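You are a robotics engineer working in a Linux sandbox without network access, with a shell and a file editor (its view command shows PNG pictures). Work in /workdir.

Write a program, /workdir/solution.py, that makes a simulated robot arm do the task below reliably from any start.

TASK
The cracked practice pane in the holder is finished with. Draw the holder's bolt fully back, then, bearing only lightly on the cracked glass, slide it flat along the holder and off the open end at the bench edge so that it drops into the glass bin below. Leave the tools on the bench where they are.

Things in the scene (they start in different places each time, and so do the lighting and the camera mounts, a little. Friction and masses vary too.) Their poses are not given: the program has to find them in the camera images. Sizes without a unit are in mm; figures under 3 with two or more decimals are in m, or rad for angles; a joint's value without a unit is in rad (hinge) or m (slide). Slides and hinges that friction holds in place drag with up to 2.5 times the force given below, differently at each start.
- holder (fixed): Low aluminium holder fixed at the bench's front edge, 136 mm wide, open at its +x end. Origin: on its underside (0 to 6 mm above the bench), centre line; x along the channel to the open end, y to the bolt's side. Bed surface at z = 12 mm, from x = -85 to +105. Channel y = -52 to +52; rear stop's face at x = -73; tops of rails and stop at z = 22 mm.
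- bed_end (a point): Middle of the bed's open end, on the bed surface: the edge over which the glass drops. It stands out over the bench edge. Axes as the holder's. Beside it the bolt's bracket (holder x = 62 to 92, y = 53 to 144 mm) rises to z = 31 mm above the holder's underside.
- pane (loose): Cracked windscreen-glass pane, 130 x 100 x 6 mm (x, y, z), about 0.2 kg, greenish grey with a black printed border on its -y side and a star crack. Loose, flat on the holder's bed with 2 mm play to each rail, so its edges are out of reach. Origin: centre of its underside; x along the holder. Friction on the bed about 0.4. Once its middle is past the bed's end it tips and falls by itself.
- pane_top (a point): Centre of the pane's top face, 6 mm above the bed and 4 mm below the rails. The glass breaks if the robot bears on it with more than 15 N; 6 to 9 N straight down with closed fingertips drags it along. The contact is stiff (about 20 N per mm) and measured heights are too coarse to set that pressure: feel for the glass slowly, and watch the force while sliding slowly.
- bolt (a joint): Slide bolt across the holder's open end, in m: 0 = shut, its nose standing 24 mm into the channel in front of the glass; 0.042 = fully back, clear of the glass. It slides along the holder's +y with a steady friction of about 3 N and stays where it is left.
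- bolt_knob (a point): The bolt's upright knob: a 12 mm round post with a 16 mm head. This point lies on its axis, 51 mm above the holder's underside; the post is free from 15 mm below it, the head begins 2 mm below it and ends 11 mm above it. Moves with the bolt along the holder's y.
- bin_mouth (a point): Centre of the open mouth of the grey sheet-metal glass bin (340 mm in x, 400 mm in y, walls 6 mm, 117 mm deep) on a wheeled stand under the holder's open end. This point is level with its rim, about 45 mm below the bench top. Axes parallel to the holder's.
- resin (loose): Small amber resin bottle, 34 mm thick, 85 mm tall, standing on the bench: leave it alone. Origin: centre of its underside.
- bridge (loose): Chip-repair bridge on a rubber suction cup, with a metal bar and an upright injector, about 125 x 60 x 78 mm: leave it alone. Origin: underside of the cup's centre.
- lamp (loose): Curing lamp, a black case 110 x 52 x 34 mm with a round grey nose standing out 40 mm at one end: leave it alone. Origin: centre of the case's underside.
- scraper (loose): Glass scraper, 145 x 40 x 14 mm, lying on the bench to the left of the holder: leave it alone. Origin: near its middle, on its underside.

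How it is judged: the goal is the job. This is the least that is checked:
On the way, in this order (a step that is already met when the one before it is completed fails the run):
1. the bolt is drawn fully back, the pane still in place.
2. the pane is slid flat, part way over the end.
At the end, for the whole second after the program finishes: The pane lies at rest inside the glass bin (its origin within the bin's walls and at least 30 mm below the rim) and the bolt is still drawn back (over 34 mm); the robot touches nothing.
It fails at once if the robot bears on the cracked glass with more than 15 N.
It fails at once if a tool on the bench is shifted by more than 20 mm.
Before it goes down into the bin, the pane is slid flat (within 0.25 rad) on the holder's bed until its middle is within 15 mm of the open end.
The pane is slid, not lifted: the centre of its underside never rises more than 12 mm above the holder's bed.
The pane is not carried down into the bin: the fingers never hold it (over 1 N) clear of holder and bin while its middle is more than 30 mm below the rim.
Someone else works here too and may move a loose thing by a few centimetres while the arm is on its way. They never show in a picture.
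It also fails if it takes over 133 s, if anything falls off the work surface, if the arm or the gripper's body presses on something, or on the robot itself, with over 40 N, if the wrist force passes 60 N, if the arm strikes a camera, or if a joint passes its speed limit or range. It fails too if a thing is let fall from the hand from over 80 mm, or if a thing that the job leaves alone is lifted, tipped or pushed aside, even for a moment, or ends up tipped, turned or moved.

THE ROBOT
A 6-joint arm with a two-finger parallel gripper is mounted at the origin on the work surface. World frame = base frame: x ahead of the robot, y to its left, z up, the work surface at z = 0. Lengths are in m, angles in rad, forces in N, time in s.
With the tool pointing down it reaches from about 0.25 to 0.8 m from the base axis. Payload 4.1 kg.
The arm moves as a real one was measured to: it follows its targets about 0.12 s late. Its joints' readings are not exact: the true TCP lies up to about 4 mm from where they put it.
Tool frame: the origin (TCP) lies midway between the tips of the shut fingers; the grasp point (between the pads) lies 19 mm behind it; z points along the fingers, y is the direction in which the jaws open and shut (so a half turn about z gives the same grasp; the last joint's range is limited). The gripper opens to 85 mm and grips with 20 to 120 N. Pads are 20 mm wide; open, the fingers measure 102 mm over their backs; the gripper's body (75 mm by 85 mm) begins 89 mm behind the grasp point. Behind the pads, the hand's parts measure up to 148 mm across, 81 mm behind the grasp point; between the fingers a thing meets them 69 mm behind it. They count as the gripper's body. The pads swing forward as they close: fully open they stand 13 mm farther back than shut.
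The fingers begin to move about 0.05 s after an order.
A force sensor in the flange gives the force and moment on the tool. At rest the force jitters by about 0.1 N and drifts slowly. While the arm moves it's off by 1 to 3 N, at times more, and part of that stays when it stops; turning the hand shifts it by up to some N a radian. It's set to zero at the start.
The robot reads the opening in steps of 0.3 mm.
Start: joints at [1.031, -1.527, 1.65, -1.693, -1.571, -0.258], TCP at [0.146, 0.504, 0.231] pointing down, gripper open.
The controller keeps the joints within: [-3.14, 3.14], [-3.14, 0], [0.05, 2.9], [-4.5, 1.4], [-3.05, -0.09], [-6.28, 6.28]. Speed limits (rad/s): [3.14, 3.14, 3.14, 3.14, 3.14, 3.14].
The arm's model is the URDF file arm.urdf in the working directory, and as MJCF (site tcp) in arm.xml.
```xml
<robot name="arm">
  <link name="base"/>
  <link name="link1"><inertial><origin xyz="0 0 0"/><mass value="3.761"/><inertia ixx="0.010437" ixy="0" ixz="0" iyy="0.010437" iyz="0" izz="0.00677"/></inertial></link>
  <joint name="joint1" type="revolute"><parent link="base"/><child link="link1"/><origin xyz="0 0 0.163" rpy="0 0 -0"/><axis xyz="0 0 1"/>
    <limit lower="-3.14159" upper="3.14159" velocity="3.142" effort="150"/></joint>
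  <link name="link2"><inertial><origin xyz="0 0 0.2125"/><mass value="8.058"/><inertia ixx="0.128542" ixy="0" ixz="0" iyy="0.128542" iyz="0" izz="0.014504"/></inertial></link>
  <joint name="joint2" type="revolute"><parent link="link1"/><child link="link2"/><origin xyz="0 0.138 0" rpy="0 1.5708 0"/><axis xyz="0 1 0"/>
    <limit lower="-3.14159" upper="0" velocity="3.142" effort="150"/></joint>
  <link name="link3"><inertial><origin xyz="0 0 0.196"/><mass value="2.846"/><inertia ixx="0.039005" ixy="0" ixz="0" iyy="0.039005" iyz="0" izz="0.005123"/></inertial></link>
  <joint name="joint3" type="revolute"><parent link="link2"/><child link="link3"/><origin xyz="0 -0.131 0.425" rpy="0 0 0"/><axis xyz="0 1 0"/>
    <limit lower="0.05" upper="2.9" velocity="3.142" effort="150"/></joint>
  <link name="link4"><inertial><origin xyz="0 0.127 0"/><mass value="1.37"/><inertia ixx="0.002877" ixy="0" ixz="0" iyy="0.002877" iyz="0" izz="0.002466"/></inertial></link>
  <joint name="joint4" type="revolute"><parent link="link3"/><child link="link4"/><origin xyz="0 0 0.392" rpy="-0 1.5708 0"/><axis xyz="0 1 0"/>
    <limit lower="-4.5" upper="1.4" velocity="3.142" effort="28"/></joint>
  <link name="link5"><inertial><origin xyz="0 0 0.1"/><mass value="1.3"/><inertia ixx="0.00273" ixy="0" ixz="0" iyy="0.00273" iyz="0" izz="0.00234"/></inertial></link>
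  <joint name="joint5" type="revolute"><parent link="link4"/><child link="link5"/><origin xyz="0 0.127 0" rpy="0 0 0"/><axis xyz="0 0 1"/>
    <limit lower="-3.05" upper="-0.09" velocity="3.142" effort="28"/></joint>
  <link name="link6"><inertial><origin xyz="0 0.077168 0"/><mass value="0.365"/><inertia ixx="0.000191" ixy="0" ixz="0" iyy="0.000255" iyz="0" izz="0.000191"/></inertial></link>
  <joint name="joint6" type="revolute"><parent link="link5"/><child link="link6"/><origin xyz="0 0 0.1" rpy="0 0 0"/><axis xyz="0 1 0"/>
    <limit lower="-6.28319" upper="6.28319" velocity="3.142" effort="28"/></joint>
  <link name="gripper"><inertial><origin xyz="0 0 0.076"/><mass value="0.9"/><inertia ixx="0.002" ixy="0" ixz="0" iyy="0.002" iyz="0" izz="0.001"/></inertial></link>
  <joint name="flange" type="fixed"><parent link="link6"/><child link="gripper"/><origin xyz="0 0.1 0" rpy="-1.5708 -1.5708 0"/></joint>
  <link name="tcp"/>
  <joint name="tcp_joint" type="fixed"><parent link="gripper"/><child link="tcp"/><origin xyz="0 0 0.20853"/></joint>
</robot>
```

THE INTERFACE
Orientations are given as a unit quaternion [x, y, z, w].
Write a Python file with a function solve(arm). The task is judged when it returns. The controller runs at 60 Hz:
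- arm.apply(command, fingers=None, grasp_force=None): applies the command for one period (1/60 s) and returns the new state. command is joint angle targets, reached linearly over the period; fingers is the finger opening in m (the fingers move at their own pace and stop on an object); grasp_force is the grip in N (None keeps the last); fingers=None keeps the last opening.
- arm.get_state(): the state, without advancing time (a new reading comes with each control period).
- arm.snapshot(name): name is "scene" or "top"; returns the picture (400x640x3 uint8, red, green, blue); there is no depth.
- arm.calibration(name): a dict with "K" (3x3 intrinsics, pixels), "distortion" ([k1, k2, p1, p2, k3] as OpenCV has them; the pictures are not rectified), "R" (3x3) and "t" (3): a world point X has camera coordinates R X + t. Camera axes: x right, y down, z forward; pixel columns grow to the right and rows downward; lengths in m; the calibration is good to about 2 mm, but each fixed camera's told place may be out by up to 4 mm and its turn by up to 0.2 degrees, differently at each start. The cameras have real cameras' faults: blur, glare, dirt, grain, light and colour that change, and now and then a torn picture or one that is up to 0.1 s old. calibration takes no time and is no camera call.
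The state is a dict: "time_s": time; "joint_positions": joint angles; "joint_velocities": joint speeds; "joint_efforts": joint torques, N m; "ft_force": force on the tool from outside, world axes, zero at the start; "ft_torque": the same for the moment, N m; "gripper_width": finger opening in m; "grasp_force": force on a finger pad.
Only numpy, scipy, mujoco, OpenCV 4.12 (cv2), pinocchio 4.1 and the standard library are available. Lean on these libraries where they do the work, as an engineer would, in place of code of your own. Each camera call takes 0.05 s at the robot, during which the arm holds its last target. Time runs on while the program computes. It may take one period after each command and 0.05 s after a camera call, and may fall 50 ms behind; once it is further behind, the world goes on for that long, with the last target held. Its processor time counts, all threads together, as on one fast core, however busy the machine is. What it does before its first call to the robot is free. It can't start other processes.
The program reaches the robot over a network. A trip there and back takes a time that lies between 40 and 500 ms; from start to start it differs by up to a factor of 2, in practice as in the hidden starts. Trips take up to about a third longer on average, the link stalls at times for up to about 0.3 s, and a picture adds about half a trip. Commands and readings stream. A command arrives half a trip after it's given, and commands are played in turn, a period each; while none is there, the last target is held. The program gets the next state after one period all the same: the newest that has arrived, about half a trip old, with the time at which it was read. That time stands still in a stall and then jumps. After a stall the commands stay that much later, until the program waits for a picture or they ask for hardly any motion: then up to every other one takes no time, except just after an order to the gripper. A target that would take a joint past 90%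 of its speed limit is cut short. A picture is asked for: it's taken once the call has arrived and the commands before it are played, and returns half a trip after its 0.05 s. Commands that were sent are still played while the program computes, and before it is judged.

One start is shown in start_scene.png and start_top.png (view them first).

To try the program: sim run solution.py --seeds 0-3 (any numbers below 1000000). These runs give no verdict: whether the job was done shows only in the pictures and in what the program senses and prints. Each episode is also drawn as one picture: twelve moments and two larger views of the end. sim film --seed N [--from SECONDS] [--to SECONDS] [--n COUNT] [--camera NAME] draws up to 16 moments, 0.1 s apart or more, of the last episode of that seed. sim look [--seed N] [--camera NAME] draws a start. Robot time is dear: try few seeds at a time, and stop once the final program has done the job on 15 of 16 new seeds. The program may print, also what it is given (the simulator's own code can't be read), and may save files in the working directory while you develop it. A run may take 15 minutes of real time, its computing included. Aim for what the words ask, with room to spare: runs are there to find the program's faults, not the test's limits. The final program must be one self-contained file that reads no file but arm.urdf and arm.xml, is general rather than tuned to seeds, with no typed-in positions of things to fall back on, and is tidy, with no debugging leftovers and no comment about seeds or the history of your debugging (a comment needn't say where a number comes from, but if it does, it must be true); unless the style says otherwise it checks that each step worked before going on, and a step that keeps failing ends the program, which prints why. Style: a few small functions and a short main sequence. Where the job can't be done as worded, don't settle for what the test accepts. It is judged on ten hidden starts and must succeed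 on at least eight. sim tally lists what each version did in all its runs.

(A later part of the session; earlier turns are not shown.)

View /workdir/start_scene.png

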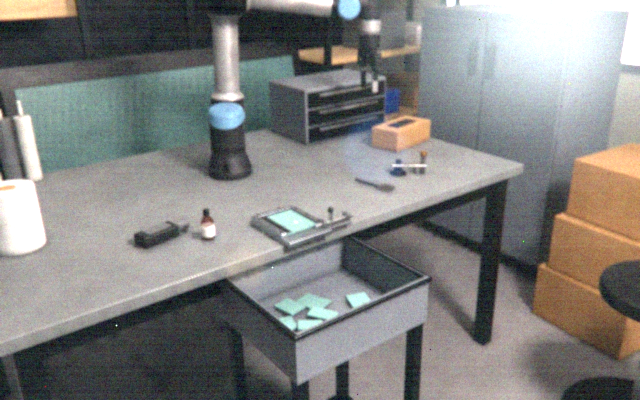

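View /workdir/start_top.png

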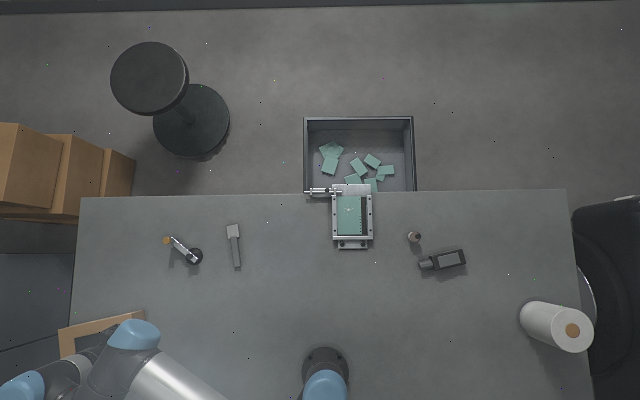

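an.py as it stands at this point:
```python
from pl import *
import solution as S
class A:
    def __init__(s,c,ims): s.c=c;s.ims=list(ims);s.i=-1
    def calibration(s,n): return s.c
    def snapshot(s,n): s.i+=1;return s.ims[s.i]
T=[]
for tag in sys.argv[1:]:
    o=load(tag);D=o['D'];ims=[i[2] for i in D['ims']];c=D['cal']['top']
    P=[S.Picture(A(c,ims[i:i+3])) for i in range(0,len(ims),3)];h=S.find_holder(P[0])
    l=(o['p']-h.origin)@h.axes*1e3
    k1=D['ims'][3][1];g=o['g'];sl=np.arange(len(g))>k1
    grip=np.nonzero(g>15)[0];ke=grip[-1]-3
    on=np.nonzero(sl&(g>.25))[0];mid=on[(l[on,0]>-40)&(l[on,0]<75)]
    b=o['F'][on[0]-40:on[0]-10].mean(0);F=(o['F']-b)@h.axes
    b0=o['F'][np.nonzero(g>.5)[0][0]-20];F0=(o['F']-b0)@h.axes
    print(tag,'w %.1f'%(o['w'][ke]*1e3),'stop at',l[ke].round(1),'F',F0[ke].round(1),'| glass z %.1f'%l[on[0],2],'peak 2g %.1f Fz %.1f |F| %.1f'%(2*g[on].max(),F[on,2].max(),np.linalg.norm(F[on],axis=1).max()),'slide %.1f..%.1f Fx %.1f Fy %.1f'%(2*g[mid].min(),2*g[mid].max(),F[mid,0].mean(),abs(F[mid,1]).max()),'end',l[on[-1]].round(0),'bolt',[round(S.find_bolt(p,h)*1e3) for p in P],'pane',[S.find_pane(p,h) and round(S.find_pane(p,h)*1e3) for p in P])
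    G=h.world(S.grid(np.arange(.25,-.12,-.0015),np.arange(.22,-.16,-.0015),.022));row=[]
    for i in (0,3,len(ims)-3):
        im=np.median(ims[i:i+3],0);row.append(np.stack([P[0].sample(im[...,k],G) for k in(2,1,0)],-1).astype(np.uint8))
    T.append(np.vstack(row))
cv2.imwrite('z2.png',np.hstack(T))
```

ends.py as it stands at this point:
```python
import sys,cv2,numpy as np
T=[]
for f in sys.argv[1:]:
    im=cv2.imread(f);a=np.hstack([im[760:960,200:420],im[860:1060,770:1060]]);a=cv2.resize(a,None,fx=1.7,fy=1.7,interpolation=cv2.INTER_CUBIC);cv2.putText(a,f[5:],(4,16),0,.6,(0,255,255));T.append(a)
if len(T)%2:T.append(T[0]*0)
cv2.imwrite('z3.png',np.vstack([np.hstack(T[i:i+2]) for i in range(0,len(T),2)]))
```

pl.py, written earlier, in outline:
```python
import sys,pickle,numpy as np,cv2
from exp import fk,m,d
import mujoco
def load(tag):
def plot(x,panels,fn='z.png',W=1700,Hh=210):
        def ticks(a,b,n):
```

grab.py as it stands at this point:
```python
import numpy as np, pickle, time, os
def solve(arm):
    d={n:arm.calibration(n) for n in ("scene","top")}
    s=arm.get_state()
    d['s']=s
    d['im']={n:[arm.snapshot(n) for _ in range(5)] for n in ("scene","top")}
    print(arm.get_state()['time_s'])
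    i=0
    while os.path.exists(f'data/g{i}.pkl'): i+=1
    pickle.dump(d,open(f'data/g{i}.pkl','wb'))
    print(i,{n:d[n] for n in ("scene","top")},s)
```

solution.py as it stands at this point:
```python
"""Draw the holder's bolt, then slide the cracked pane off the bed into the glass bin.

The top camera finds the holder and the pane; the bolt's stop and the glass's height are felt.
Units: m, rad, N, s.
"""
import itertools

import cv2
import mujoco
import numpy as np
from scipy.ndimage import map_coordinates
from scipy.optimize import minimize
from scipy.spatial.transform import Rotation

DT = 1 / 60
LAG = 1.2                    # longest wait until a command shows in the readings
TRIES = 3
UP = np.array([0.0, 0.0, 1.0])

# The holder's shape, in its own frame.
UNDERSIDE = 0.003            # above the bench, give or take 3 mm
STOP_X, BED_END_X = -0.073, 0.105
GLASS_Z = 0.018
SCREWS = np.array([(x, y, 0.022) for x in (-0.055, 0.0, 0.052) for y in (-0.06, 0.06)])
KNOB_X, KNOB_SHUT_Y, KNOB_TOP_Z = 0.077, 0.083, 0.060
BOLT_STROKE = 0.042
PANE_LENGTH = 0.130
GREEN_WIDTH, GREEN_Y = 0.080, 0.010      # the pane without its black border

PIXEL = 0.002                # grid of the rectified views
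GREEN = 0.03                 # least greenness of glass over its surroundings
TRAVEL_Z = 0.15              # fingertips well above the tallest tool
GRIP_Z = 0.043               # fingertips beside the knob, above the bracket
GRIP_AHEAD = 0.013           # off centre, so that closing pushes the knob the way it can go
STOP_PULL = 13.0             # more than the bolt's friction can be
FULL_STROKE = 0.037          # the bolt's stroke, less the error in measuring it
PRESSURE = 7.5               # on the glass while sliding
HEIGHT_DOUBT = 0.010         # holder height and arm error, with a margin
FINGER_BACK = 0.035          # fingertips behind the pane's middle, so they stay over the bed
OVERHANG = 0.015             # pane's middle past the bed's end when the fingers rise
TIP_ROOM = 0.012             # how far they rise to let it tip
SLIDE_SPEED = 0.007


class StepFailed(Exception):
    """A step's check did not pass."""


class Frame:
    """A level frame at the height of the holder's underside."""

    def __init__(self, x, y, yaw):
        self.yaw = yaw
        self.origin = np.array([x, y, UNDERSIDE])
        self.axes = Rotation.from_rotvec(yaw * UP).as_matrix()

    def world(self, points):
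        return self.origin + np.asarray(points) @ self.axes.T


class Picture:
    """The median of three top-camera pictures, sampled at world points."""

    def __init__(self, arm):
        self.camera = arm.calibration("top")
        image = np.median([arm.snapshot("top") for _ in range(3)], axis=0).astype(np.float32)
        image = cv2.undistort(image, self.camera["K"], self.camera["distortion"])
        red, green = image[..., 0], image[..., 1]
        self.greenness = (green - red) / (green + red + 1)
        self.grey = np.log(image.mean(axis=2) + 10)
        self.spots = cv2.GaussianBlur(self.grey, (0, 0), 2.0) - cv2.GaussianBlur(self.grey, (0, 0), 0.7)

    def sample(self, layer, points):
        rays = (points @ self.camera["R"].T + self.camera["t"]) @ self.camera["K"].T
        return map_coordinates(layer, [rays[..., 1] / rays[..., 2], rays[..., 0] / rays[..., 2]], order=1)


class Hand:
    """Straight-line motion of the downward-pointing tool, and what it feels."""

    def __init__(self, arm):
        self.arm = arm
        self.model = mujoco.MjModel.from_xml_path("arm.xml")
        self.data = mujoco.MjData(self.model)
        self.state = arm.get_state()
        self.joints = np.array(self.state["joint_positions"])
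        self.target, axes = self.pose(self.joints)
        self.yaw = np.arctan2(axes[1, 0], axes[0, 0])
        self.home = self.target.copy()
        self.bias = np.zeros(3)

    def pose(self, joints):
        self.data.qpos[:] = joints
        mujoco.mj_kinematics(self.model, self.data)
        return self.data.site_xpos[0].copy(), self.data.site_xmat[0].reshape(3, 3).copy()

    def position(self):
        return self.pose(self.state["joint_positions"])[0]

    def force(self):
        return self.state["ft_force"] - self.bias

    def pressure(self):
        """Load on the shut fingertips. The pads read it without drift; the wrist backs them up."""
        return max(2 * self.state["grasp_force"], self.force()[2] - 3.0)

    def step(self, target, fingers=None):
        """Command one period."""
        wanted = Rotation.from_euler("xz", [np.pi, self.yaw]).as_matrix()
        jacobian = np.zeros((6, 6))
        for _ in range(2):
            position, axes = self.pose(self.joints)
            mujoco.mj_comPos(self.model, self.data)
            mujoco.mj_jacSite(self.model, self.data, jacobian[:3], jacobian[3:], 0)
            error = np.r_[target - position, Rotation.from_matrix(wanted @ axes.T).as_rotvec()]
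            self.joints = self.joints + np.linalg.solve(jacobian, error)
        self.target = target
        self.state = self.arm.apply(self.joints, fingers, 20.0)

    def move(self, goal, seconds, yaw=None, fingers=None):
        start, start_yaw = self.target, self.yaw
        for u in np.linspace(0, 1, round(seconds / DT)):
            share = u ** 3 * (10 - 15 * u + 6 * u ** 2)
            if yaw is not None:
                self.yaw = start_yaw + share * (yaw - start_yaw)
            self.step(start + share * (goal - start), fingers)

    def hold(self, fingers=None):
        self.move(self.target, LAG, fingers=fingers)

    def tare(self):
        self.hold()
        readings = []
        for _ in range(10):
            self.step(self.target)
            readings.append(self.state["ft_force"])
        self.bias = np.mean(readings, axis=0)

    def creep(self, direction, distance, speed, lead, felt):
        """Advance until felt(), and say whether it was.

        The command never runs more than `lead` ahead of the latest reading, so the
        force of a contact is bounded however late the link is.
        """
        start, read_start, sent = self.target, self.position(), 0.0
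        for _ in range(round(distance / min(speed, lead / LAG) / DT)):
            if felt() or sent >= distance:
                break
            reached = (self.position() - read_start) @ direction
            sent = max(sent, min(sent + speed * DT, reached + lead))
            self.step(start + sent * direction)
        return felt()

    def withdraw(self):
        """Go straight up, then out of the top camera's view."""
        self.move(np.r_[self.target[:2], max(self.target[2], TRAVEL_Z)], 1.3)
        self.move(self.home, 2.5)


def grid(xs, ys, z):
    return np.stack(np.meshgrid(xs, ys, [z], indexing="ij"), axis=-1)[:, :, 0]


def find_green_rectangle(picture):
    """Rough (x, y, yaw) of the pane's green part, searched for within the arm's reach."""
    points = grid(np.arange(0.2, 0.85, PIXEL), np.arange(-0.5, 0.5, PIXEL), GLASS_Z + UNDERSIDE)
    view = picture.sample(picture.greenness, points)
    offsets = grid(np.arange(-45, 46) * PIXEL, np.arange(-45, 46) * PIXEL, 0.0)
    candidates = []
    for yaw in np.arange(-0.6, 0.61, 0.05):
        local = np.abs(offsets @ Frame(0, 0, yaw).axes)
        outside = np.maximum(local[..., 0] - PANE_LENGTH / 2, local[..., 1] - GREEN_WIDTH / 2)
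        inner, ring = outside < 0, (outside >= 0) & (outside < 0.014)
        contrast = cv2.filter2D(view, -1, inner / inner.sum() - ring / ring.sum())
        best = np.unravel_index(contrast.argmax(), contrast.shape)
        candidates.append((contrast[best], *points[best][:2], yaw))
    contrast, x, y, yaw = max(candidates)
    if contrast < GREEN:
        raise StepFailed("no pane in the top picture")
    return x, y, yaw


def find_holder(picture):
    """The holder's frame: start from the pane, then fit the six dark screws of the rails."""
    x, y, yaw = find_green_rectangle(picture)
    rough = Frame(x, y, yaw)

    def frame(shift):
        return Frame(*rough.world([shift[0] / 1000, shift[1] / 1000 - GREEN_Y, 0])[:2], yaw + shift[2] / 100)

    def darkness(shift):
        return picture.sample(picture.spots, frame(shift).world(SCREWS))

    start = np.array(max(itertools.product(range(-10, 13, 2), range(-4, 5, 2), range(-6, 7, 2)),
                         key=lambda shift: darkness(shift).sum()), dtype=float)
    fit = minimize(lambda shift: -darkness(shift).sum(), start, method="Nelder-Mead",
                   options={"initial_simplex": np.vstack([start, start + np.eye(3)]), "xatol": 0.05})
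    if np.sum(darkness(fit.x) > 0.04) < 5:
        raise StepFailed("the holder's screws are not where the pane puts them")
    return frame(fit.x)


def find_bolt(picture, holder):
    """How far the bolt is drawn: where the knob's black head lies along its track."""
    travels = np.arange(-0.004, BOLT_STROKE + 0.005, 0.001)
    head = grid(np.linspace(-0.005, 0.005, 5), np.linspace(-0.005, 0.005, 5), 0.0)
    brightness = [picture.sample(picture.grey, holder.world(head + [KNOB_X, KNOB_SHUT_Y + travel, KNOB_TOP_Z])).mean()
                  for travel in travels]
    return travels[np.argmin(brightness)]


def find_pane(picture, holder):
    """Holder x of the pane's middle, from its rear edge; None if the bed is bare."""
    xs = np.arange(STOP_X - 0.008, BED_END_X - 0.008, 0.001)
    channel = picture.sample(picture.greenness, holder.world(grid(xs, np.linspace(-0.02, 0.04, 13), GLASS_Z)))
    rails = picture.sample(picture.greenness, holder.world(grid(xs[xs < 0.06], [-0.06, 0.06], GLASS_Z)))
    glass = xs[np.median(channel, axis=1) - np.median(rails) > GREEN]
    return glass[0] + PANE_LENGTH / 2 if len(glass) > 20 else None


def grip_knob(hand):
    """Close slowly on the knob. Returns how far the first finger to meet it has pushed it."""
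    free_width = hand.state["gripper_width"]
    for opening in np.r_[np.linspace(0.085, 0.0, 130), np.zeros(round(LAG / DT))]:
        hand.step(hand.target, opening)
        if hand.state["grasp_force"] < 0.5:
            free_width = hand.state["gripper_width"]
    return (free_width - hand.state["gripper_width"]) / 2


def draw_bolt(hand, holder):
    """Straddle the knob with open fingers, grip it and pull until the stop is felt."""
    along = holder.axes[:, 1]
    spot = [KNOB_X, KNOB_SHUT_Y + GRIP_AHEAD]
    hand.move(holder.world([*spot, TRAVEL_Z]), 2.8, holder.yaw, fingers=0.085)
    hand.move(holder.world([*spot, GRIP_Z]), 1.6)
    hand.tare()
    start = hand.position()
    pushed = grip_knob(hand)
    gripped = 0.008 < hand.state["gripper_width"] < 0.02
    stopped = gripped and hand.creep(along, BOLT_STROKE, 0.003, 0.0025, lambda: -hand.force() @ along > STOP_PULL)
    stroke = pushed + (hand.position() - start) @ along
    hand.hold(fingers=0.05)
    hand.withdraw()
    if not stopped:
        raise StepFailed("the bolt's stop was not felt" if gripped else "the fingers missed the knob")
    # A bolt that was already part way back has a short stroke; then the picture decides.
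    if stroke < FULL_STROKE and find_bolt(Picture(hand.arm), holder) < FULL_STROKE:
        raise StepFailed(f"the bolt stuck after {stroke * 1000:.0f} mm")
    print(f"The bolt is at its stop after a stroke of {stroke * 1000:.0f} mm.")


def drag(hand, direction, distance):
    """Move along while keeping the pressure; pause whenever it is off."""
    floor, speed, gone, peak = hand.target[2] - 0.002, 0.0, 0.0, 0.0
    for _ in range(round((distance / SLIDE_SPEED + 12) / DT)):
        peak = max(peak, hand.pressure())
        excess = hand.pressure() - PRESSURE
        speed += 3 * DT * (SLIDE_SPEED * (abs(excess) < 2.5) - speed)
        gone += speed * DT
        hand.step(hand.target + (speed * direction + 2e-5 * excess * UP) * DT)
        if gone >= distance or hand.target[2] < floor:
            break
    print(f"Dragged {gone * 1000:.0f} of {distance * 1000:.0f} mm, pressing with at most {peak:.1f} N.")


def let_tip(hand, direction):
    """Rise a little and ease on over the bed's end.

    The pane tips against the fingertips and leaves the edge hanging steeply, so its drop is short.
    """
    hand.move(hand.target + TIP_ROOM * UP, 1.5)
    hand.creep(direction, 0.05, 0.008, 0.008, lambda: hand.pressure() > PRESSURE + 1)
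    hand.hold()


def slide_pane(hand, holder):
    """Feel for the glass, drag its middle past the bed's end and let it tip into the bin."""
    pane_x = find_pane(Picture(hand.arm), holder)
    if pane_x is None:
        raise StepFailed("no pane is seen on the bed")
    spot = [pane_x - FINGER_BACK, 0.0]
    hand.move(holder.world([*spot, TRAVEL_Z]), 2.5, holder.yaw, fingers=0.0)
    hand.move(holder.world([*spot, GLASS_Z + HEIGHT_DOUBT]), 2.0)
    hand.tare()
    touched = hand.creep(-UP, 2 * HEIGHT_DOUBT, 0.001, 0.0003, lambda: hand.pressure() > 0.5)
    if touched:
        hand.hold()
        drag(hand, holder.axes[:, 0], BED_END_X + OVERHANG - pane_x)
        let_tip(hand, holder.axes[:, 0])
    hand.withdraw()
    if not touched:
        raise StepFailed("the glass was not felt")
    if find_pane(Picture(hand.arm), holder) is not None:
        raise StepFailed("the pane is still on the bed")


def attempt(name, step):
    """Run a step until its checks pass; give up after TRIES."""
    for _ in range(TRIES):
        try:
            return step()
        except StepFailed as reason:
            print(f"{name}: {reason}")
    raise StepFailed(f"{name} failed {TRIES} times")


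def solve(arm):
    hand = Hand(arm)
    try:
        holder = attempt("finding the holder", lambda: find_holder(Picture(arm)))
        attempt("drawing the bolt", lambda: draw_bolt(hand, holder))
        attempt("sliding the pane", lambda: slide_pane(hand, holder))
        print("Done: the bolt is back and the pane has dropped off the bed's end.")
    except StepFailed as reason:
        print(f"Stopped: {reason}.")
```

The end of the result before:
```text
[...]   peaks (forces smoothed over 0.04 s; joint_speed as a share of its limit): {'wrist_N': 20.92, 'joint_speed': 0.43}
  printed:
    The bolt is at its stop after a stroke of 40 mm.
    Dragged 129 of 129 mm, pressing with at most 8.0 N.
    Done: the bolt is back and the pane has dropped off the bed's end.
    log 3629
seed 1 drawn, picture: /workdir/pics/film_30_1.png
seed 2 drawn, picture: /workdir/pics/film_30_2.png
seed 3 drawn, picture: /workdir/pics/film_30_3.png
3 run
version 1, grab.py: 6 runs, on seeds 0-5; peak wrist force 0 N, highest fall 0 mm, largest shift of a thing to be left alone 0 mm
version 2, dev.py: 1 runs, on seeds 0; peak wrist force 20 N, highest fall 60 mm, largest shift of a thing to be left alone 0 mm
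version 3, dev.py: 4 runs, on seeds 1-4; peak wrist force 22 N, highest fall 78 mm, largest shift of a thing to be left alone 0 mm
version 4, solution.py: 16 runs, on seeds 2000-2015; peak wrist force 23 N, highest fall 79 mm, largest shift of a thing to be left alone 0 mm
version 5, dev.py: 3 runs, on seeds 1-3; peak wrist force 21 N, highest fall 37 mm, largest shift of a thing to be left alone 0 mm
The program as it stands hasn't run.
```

```bash
cd /workdir; python an.py 1817 2422 3629; python ends.py pics/film_30_*; python - <<'E'
from pl import *
P=[]
for tag in '1817 2422 3629'.split():
    o=load(tag);k=np.nonzero(o['g']>.1)[0][-1];s=slice(k-480,k+120);b=o['F'][k+60:k+110].mean(0)
    P.append((tag+' F xyz, 2g',np.c_[o['F'][s]-b,2*o['g'][s]]));print(o['t'][k])
P.append(('p',(o['p'][s]-o['p'][s][0])*1e3))
plot(np.arange(600)/60,P)
E
```

View /workdir/z.png

View /workdir/z3.png

```text
1817 w 14.1 stop at [ 77.6 115.8  43.6] F [ -1.7 -18.9   7. ] | glass z 17.7 peak 2g 8.0 Fz 8.9 |F| 9.4 slide 5.9..7.9 Fx -2.8 Fy 1.2 end [122.  -0.  29.] bolt [1, 39, 39] pane [-8, -8, None]
2422 w 14.1 stop at [ 77.4 121.9  43.5] F [ -3.7 -19.5   7.5] | glass z 21.7 peak 2g 7.9 Fz 8.3 |F| 8.9 slide 6.1..7.9 Fx -3.2 Fy 0.9 end [114.  -0.  33.] bolt [2, 39, 39] pane [-6, -7, None]
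3629 w 14.1 stop at [ 77.2 125.3  43.5] F [ -3.8 -19.6   6.8] | glass z 21.6 peak 2g 8.0 Fz 8.8 |F| 9.3 slide 6.3..7.9 Fx -3.0 Fy 0.9 end [115.   0.  33.] bolt [2, 41, 41] pane [-9, -9, None]
72.7833
70.7667
71.8333
```

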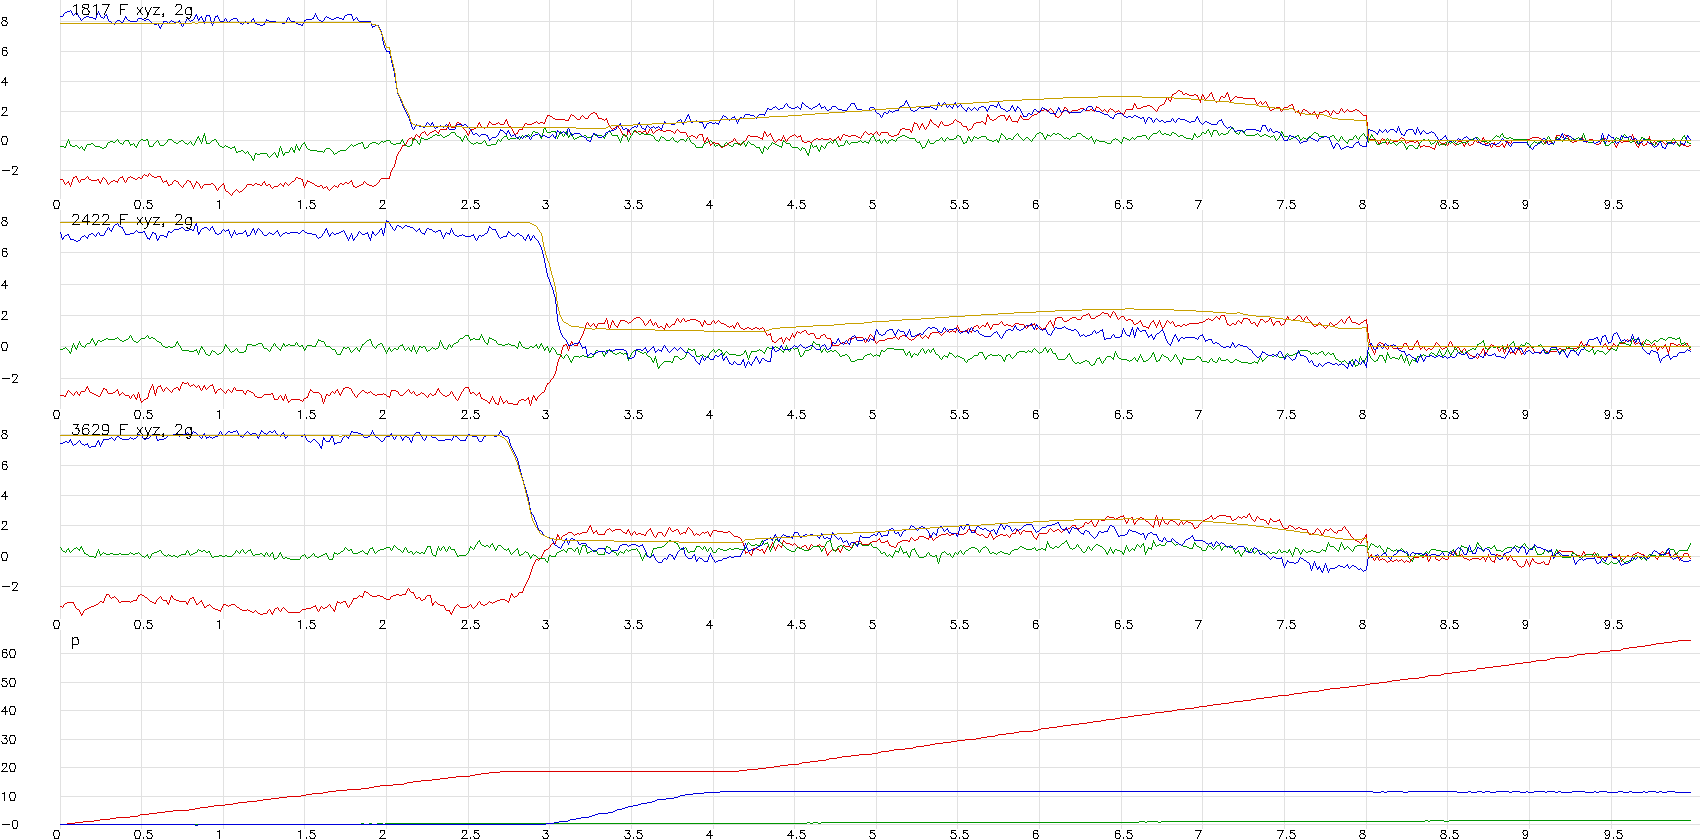

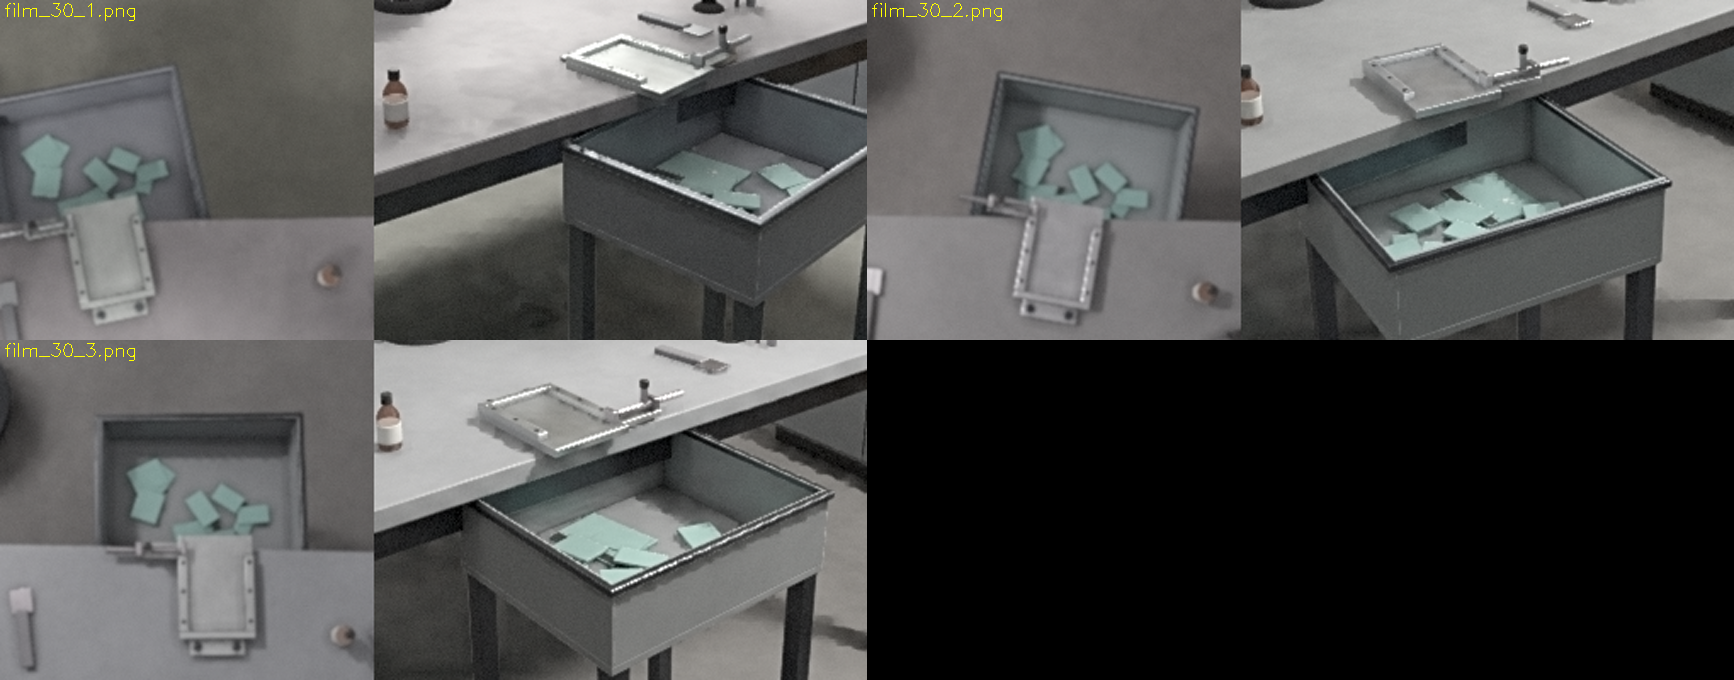

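```bash
cd /workdir; sed -i 's/FULL_STROKE = 0.037/FULL_STROKE = 0.036/' solution.py; cat solution.py; sim run solution.py --seeds 3000-3003; sim run solution.py --seeds 3004-3007; sim tally | tail -2; python ends.py pics/film_*_300[0-7].png
```

View /workdir/z3.png

```text
"""Draw the holder's bolt, then slide the cracked pane off the bed into the glass bin.

The top camera finds the holder and the pane; the bolt's stop and the glass's height are felt.
Units: m, rad, N, s.
"""
import itertools

import cv2
import mujoco
import numpy as np
from scipy.ndimage import map_coordinates
from scipy.optimize import minimize
from scipy.spatial.transform import Rotation

DT = 1 / 60
LAG = 1.2                    # longest wait until a command shows in the readings
TRIES = 3
UP = np.array([0.0, 0.0, 1.0])

# The holder's shape, in its own frame.
UNDERSIDE = 0.003            # above the bench, give or take 3 mm
STOP_X, BED_END_X = -0.073, 0.105
GLASS_Z = 0.018
SCREWS = np.array([(x, y, 0.022) for x in (-0.055, 0.0, 0.052) for y in (-0.06, 0.06)])
KNOB_X, KNOB_SHUT_Y, KNOB_TOP_Z = 0.077, 0.083, 0.060
BOLT_STROKE = 0.042
PANE_LENGTH = 0.130
GREEN_WIDTH, GREEN_Y = 0.080, 0.010      # the pane without its black border

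PIXEL = 0.002                # grid of the rectified views
GREEN = 0.03                 # least greenness of glass over its surroundings
TRAVEL_Z = 0.15              # fingertips well above the tallest tool
GRIP_Z = 0.043               # fingertips beside the knob, above the bracket
GRIP_AHEAD = 0.013           # off centre, so that closing pushes the knob the way it can go
STOP_PULL = 13.0             # more than the bolt's friction can be
FULL_STROKE = 0.036          # the bolt's stroke, less the error in measuring it
PRESSURE = 7.5               # on the glass while sliding
HEIGHT_DOUBT = 0.010         # holder height and arm error, with a margin
FINGER_BACK = 0.035          # fingertips behind the pane's middle, so they stay over the bed
OVERHANG = 0.015             # pane's middle past the bed's end when the fingers rise
TIP_ROOM = 0.012             # how far they rise to let it tip
SLIDE_SPEED = 0.007


class StepFailed(Exception):
    """A step's check did not pass."""


class Frame:
    """A level frame at the height of the holder's underside."""

    def __init__(self, x, y, yaw):
        self.yaw = yaw
        self.origin = np.array([x, y, UNDERSIDE])
        self.axes = Rotation.from_rotvec(yaw * UP).as_matrix()

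    def world(self, points):
        return self.origin + np.asarray(points) @ self.axes.T


class Picture:
    """The median of three top-camera pictures, sampled at world points."""

    def __init__(self, arm):
        self.camera = arm.calibration("top")
        image = np.median([arm.snapshot("top") for _ in range(3)], axis=0).astype(np.float32)
        image = cv2.undistort(image, self.camera["K"], self.camera["distortion"])
        red, green = image[..., 0], image[..., 1]
        self.greenness = (green - red) / (green + red + 1)
        self.grey = np.log(image.mean(axis=2) + 10)
        self.spots = cv2.GaussianBlur(self.grey, (0, 0), 2.0) - cv2.GaussianBlur(self.grey, (0, 0), 0.7)

    def sample(self, layer, points):
        rays = (points @ self.camera["R"].T + self.camera["t"]) @ self.camera["K"].T
        return map_coordinates(layer, [rays[..., 1] / rays[..., 2], rays[..., 0] / rays[..., 2]], order=1)


class Hand:
    """Straight-line motion of the downward-pointing tool, and what it feels."""

    def __init__(self, arm):
        self.arm = arm
        self.model = mujoco.MjModel.from_xml_path("arm.xml")
        self.data = mujoco.MjData(self.model)
        self.state = arm.get_state()
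        self.joints = np.array(self.state["joint_positions"])
        self.target, axes = self.pose(self.joints)
        self.yaw = np.arctan2(axes[1, 0], axes[0, 0])
        self.home = self.target.copy()
        self.bias = np.zeros(3)

    def pose(self, joints):
        self.data.qpos[:] = joints
        mujoco.mj_kinematics(self.model, self.data)
        return self.data.site_xpos[0].copy(), self.data.site_xmat[0].reshape(3, 3).copy()

    def position(self):
        return self.pose(self.state["joint_positions"])[0]

    def force(self):
        return self.state["ft_force"] - self.bias

    def pressure(self):
        """Load on the shut fingertips. The pads read it without drift; the wrist backs them up."""
        return max(2 * self.state["grasp_force"], self.force()[2] - 3.0)

    def step(self, target, fingers=None):
        """Command one period."""
        wanted = Rotation.from_euler("xz", [np.pi, self.yaw]).as_matrix()
        jacobian = np.zeros((6, 6))
        for _ in range(2):
            position, axes = self.pose(self.joints)
            mujoco.mj_comPos(self.model, self.data)
            mujoco.mj_jacSite(self.model, self.data, jacobian[:3], jacobian[3:], 0)
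            error = np.r_[target - position, Rotation.from_matrix(wanted @ axes.T).as_rotvec()]
            self.joints = self.joints + np.linalg.solve(jacobian, error)
        self.target = target
        self.state = self.arm.apply(self.joints, fingers, 20.0)

    def move(self, goal, seconds, yaw=None, fingers=None):
        start, start_yaw = self.target, self.yaw
        for u in np.linspace(0, 1, round(seconds / DT)):
            share = u ** 3 * (10 - 15 * u + 6 * u ** 2)
            if yaw is not None:
                self.yaw = start_yaw + share * (yaw - start_yaw)
            self.step(start + share * (goal - start), fingers)

    def hold(self, fingers=None):
        self.move(self.target, LAG, fingers=fingers)

    def tare(self):
        self.hold()
        readings = []
        for _ in range(10):
            self.step(self.target)
            readings.append(self.state["ft_force"])
        self.bias = np.mean(readings, axis=0)

    def creep(self, direction, distance, speed, lead, felt):
        """Advance until felt(), and say whether it was.

        The command never runs more than `lead` ahead of the latest reading, so the
        force of a contact is bounded however late the link is.
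        """
        start, read_start, sent = self.target, self.position(), 0.0
        for _ in range(round(distance / min(speed, lead / LAG) / DT)):
            if felt() or sent >= distance:
                break
            reached = (self.position() - read_start) @ direction
            sent = max(sent, min(sent + speed * DT, reached + lead))
            self.step(start + sent * direction)
        return felt()

    def withdraw(self):
        """Go straight up, then out of the top camera's view."""
        self.move(np.r_[self.target[:2], max(self.target[2], TRAVEL_Z)], 1.3)
        self.move(self.home, 2.5)


def grid(xs, ys, z):
    return np.stack(np.meshgrid(xs, ys, [z], indexing="ij"), axis=-1)[:, :, 0]


def find_green_rectangle(picture):
    """Rough (x, y, yaw) of the pane's green part, searched for within the arm's reach."""
    points = grid(np.arange(0.2, 0.85, PIXEL), np.arange(-0.5, 0.5, PIXEL), GLASS_Z + UNDERSIDE)
    view = picture.sample(picture.greenness, points)
    offsets = grid(np.arange(-45, 46) * PIXEL, np.arange(-45, 46) * PIXEL, 0.0)
    candidates = []
    for yaw in np.arange(-0.6, 0.61, 0.05):
        local = np.abs(offsets @ Frame(0, 0, yaw).axes)
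        outside = np.maximum(local[..., 0] - PANE_LENGTH / 2, local[..., 1] - GREEN_WIDTH / 2)
        inner, ring = outside < 0, (outside >= 0) & (outside < 0.014)
        contrast = cv2.filter2D(view, -1, inner / inner.sum() - ring / ring.sum())
        best = np.unravel_index(contrast.argmax(), contrast.shape)
        candidates.append((contrast[best], *points[best][:2], yaw))
    contrast, x, y, yaw = max(candidates)
    if contrast < GREEN:
        raise StepFailed("no pane in the top picture")
    return x, y, yaw


def find_holder(picture):
    """The holder's frame: start from the pane, then fit the six dark screws of the rails."""
    x, y, yaw = find_green_rectangle(picture)
    rough = Frame(x, y, yaw)

    def frame(shift):
        return Frame(*rough.world([shift[0] / 1000, shift[1] / 1000 - GREEN_Y, 0])[:2], yaw + shift[2] / 100)

    def darkness(shift):
        return picture.sample(picture.spots, frame(shift).world(SCREWS))

    start = np.array(max(itertools.product(range(-10, 13, 2), range(-4, 5, 2), range(-6, 7, 2)),
                         key=lambda shift: darkness(shift).sum()), dtype=float)
    fit = minimize(lambda shift: -darkness(shift).sum(), start, method="Nelder-Mead",
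                   options={"initial_simplex": np.vstack([start, start + np.eye(3)]), "xatol": 0.05})
    if np.sum(darkness(fit.x) > 0.04) < 5:
        raise StepFailed("the holder's screws are not where the pane puts them")
    return frame(fit.x)


def find_bolt(picture, holder):
    """How far the bolt is drawn: where the knob's black head lies along its track."""
    travels = np.arange(-0.004, BOLT_STROKE + 0.005, 0.001)
    head = grid(np.linspace(-0.005, 0.005, 5), np.linspace(-0.005, 0.005, 5), 0.0)
    brightness = [picture.sample(picture.grey, holder.world(head + [KNOB_X, KNOB_SHUT_Y + travel, KNOB_TOP_Z])).mean()
                  for travel in travels]
    return travels[np.argmin(brightness)]


def find_pane(picture, holder):
    """Holder x of the pane's middle, from its rear edge; None if the bed is bare."""
    xs = np.arange(STOP_X - 0.008, BED_END_X - 0.008, 0.001)
    channel = picture.sample(picture.greenness, holder.world(grid(xs, np.linspace(-0.02, 0.04, 13), GLASS_Z)))
    rails = picture.sample(picture.greenness, holder.world(grid(xs[xs < 0.06], [-0.06, 0.06], GLASS_Z)))
    glass = xs[np.median(channel, axis=1) - np.median(rails) > GREEN]
    return glass[0] + PANE_LENGTH / 2 if len(glass) > 20 else None


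def grip_knob(hand):
    """Close slowly on the knob. Returns how far the first finger to meet it has pushed it."""
    free_width = hand.state["gripper_width"]
    for opening in np.r_[np.linspace(0.085, 0.0, 130), np.zeros(round(LAG / DT))]:
        hand.step(hand.target, opening)
        if hand.state["grasp_force"] < 0.5:
            free_width = hand.state["gripper_width"]
    return (free_width - hand.state["gripper_width"]) / 2


def draw_bolt(hand, holder):
    """Straddle the knob with open fingers, grip it and pull until the stop is felt."""
    along = holder.axes[:, 1]
    spot = [KNOB_X, KNOB_SHUT_Y + GRIP_AHEAD]
    hand.move(holder.world([*spot, TRAVEL_Z]), 2.8, holder.yaw, fingers=0.085)
    hand.move(holder.world([*spot, GRIP_Z]), 1.6)
    hand.tare()
    start = hand.position()
    pushed = grip_knob(hand)
    gripped = 0.008 < hand.state["gripper_width"] < 0.02
    stopped = gripped and hand.creep(along, BOLT_STROKE, 0.003, 0.0025, lambda: -hand.force() @ along > STOP_PULL)
    stroke = pushed + (hand.position() - start) @ along
    hand.hold(fingers=0.05)
    hand.withdraw()
    if not stopped:
        raise StepFailed("the bolt's stop was not felt" if gripped else "the fingers missed the knob")
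    # A bolt that was already part way back has a short stroke; then the picture decides.
    if stroke < FULL_STROKE and find_bolt(Picture(hand.arm), holder) < FULL_STROKE:
        raise StepFailed(f"the bolt stuck after {stroke * 1000:.0f} mm")
    print(f"The bolt is at its stop after a stroke of {stroke * 1000:.0f} mm.")


def drag(hand, direction, distance):
    """Move along while keeping the pressure; pause whenever it is off."""
    floor, speed, gone, peak = hand.target[2] - 0.002, 0.0, 0.0, 0.0
    for _ in range(round((distance / SLIDE_SPEED + 12) / DT)):
        peak = max(peak, hand.pressure())
        excess = hand.pressure() - PRESSURE
        speed += 3 * DT * (SLIDE_SPEED * (abs(excess) < 2.5) - speed)
        gone += speed * DT
        hand.step(hand.target + (speed * direction + 2e-5 * excess * UP) * DT)
        if gone >= distance or hand.target[2] < floor:
            break
    print(f"Dragged {gone * 1000:.0f} of {distance * 1000:.0f} mm, pressing with at most {peak:.1f} N.")


def let_tip(hand, direction):
    """Rise a little and ease on over the bed's end.

    The pane tips against the fingertips and leaves the edge hanging steeply, so its drop is short.
    """
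    hand.move(hand.target + TIP_ROOM * UP, 1.5)
    hand.creep(direction, 0.05, 0.008, 0.008, lambda: hand.pressure() > PRESSURE + 1)
    hand.hold()


def slide_pane(hand, holder):
    """Feel for the glass, drag its middle past the bed's end and let it tip into the bin."""
    pane_x = find_pane(Picture(hand.arm), holder)
    if pane_x is None:
        raise StepFailed("no pane is seen on the bed")
    spot = [pane_x - FINGER_BACK, 0.0]
    hand.move(holder.world([*spot, TRAVEL_Z]), 2.5, holder.yaw, fingers=0.0)
    hand.move(holder.world([*spot, GLASS_Z + HEIGHT_DOUBT]), 2.0)
    hand.tare()
    touched = hand.creep(-UP, 2 * HEIGHT_DOUBT, 0.001, 0.0003, lambda: hand.pressure() > 0.5)
    if touched:
        hand.hold()
        drag(hand, holder.axes[:, 0], BED_END_X + OVERHANG - pane_x)
        let_tip(hand, holder.axes[:, 0])
    hand.withdraw()
    if not touched:
        raise StepFailed("the glass was not felt")
    if find_pane(Picture(hand.arm), holder) is not None:
        raise StepFailed("the pane is still on the bed")


def attempt(name, step):
    """Run a step until its checks pass; give up after TRIES."""
    for _ in range(TRIES):
        try:
            return step()
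        except StepFailed as reason:
            print(f"{name}: {reason}")
    raise StepFailed(f"{name} failed {TRIES} times")


def solve(arm):
    hand = Hand(arm)
    try:
        holder = attempt("finding the holder", lambda: find_holder(Picture(arm)))
        attempt("drawing the bolt", lambda: draw_bolt(hand, holder))
        attempt("sliding the pane", lambda: slide_pane(hand, holder))
        print("Done: the bolt is back and the pane has dropped off the bed's end.")
    except StepFailed as reason:
        print(f"Stopped: {reason}.")
seed 3000: ran (86.78 s, 0.19 s of it while the program computed)
  peaks (forces smoothed over 0.04 s; joint_speed as a share of its limit): {'wrist_N': 21.42, 'joint_speed': 0.4}
  printed:
    The bolt is at its stop after a stroke of 42 mm.
    Dragged 125 of 125 mm, pressing with at most 8.0 N.
    Done: the bolt is back and the pane has dropped off the bed's end.
seed 3001: ran (75.95 s, 0.17 s of it while the program computed)
  peaks (forces smoothed over 0.04 s; joint_speed as a share of its limit): {'wrist_N': 18.93, 'joint_speed': 0.31}
  printed:
    The bolt is at its stop after a stroke of 38 mm.
    Dragged 128 of 128 mm, pressing with at most 8.0 N.
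    Done: the bolt is back and the pane has dropped off the bed's end.
seed 3002: ran (86.35 s, 0.16 s of it while the program computed)
  peaks (forces smoothed over 0.04 s; joint_speed as a share of its limit): {'wrist_N': 22.97, 'joint_speed': 0.36}
  printed:
    The bolt is at its stop after a stroke of 41 mm.
    Dragged 128 of 128 mm, pressing with at most 7.9 N.
    Done: the bolt is back and the pane has dropped off the bed's end.
seed 3003: ran (82.3 s, 0.17 s of it while the program computed)
  peaks (forces smoothed over 0.04 s; joint_speed as a share of its limit): {'wrist_N': 22.32, 'joint_speed': 0.3}
  printed:
    The bolt is at its stop after a stroke of 39 mm.
    Dragged 127 of 127 mm, pressing with at most 8.0 N.
    Done: the bolt is back and the pane has dropped off the bed's end.
seed 3000 drawn, picture: /workdir/pics/film_34_3000.png
seed 3001 drawn, picture: /workdir/pics/film_34_3001.png
seed 3002 drawn, picture: /workdir/pics/film_34_3002.png
seed 3003 drawn, picture: /workdir/pics/film_34_3003.png
4 run
seed 3004: ran (78.6 s, 0.18 s of it while the program computed)
  peaks (forces smoothed over 0.04 s; joint_speed as a share of its limit): {'wrist_N': 21.39, 'joint_speed': 0.28}
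  printed:
    The bolt is at its stop after a stroke of 41 mm.
    Dragged 126 of 126 mm, pressing with at most 7.9 N.
    Done: the bolt is back and the pane has dropped off the bed's end.
seed 3005: ran (6.87 s, 0.53 s of it while the program computed)
  peaks (forces smoothed over 0.04 s; joint_speed as a share of its limit): {'wrist_N': 0.02, 'joint_speed': 0.0}
  printed:
    finding the holder: no pane in the top picture
    finding the holder: no pane in the top picture
    finding the holder: no pane in the top picture
    Stopped: finding the holder failed 3 times.
seed 3006: ran (82.1 s, 0.27 s of it while the program computed)
  peaks (forces smoothed over 0.04 s; joint_speed as a share of its limit): {'wrist_N': 21.6, 'joint_speed': 0.42}
  printed:
    The bolt is at its stop after a stroke of 38 mm.
    Dragged 127 of 127 mm, pressing with at most 7.9 N.
    Done: the bolt is back and the pane has dropped off the bed's end.
seed 3007: ran (7.41 s, 0.51 s of it while the program computed)
  peaks (forces smoothed over 0.04 s; joint_speed as a share of its limit): {'wrist_N': 0.02, 'joint_speed': 0.0}
  printed:
    finding the holder: no pane in the top picture
    finding the holder: no pane in the top picture
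    finding the holder: no pane in the top picture
    Stopped: finding the holder failed 3 times.
seed 3004 drawn, picture: /workdir/pics/film_38_3004.png
seed 3006 drawn, picture: /workdir/pics/film_38_3006.png
4 run
version 5, dev.py: 3 runs, on seeds 1-3; peak wrist force 21 N, highest fall 37 mm, largest shift of a thing to be left alone 0 mm
version 6, solution.py as it stands: 8 runs, on seeds 3000-3007; peak wrist force 23 N, highest fall 52 mm, largest shift of a thing to be left alone 0 mm
```

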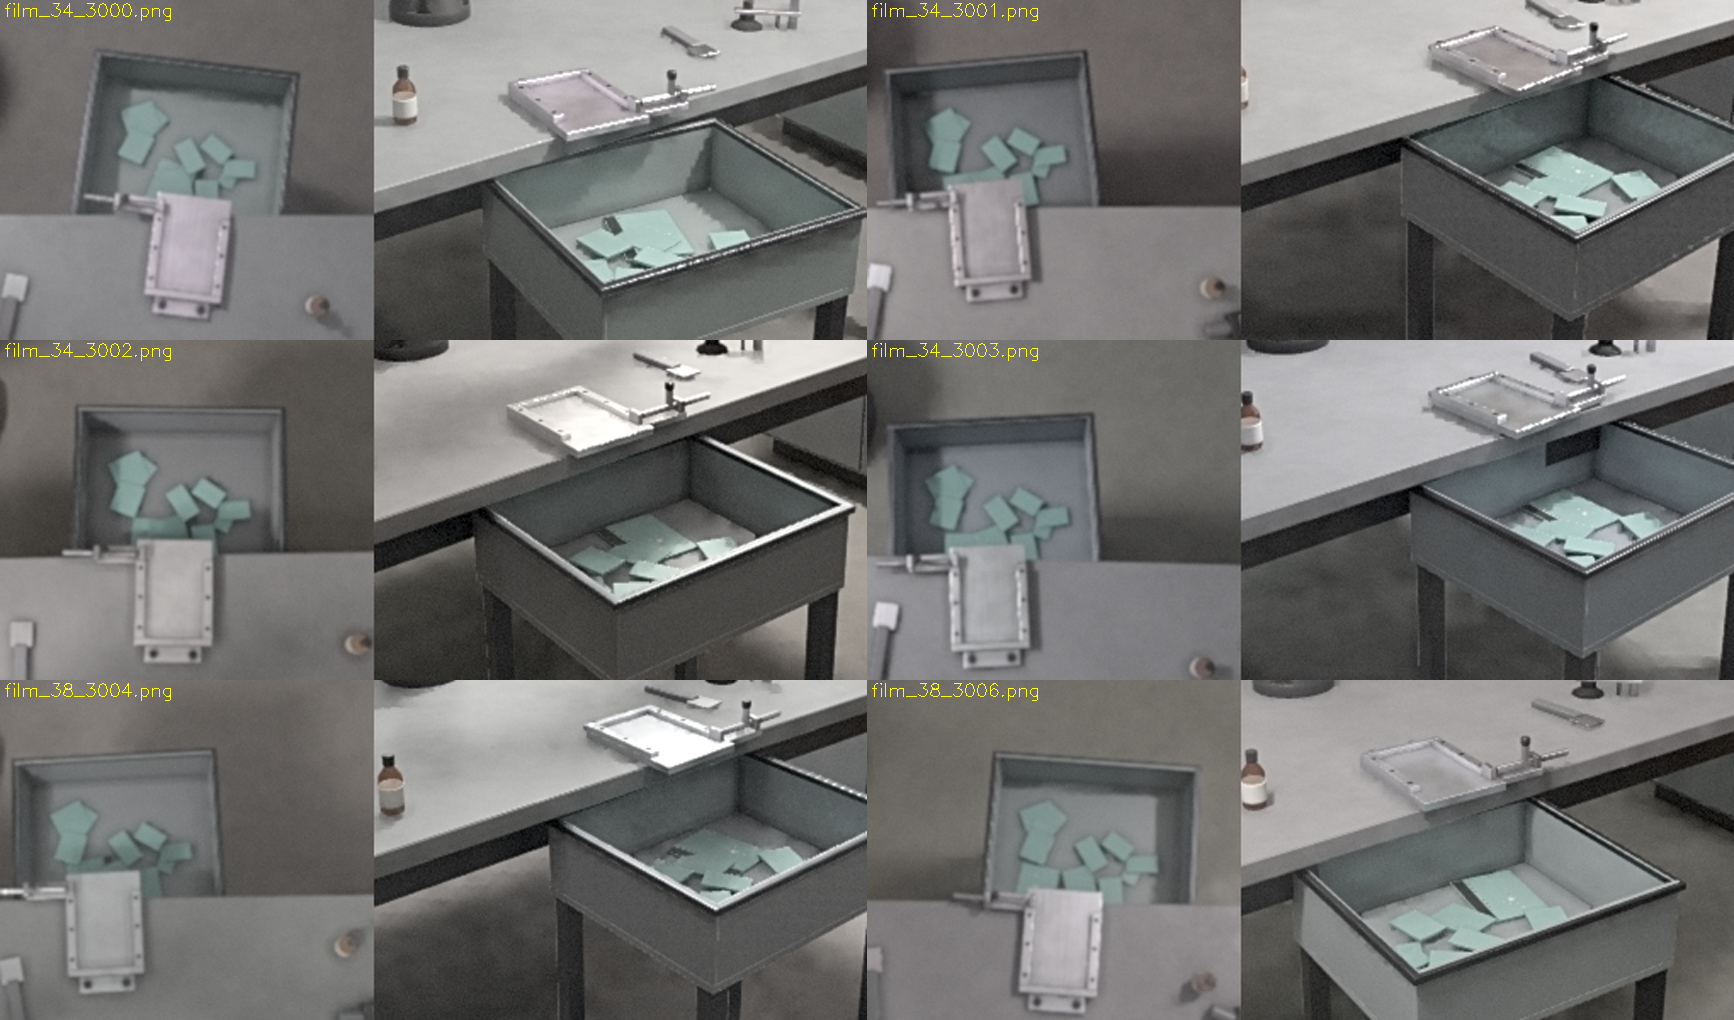

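```bash
cd /workdir; sim run grab.py --seeds 3005 | grep -o "^    [0-9]* {"; sim run grab.py --seeds 3007 | grep -o "^    [0-9]* {"; python - <<'E'
import pickle,numpy as np,cv2
T=[]
for i in(6,7):
    d=pickle.load(open(f'data/g{i}.pkl','rb'));a=d['im']['top'][0];m=np.median(d['im']['top'],0).astype(np.uint8)
    T.append(np.hstack([a,d['im']['scene'][0],cv2.resize(m[150:283,240:400],(480,400),interpolation=cv2.INTER_CUBIC)]))
cv2.imwrite('z.png',np.vstack(T)[...,::-1])
E
```

View /workdir/z.png

```text
    6 {
    7 {
```

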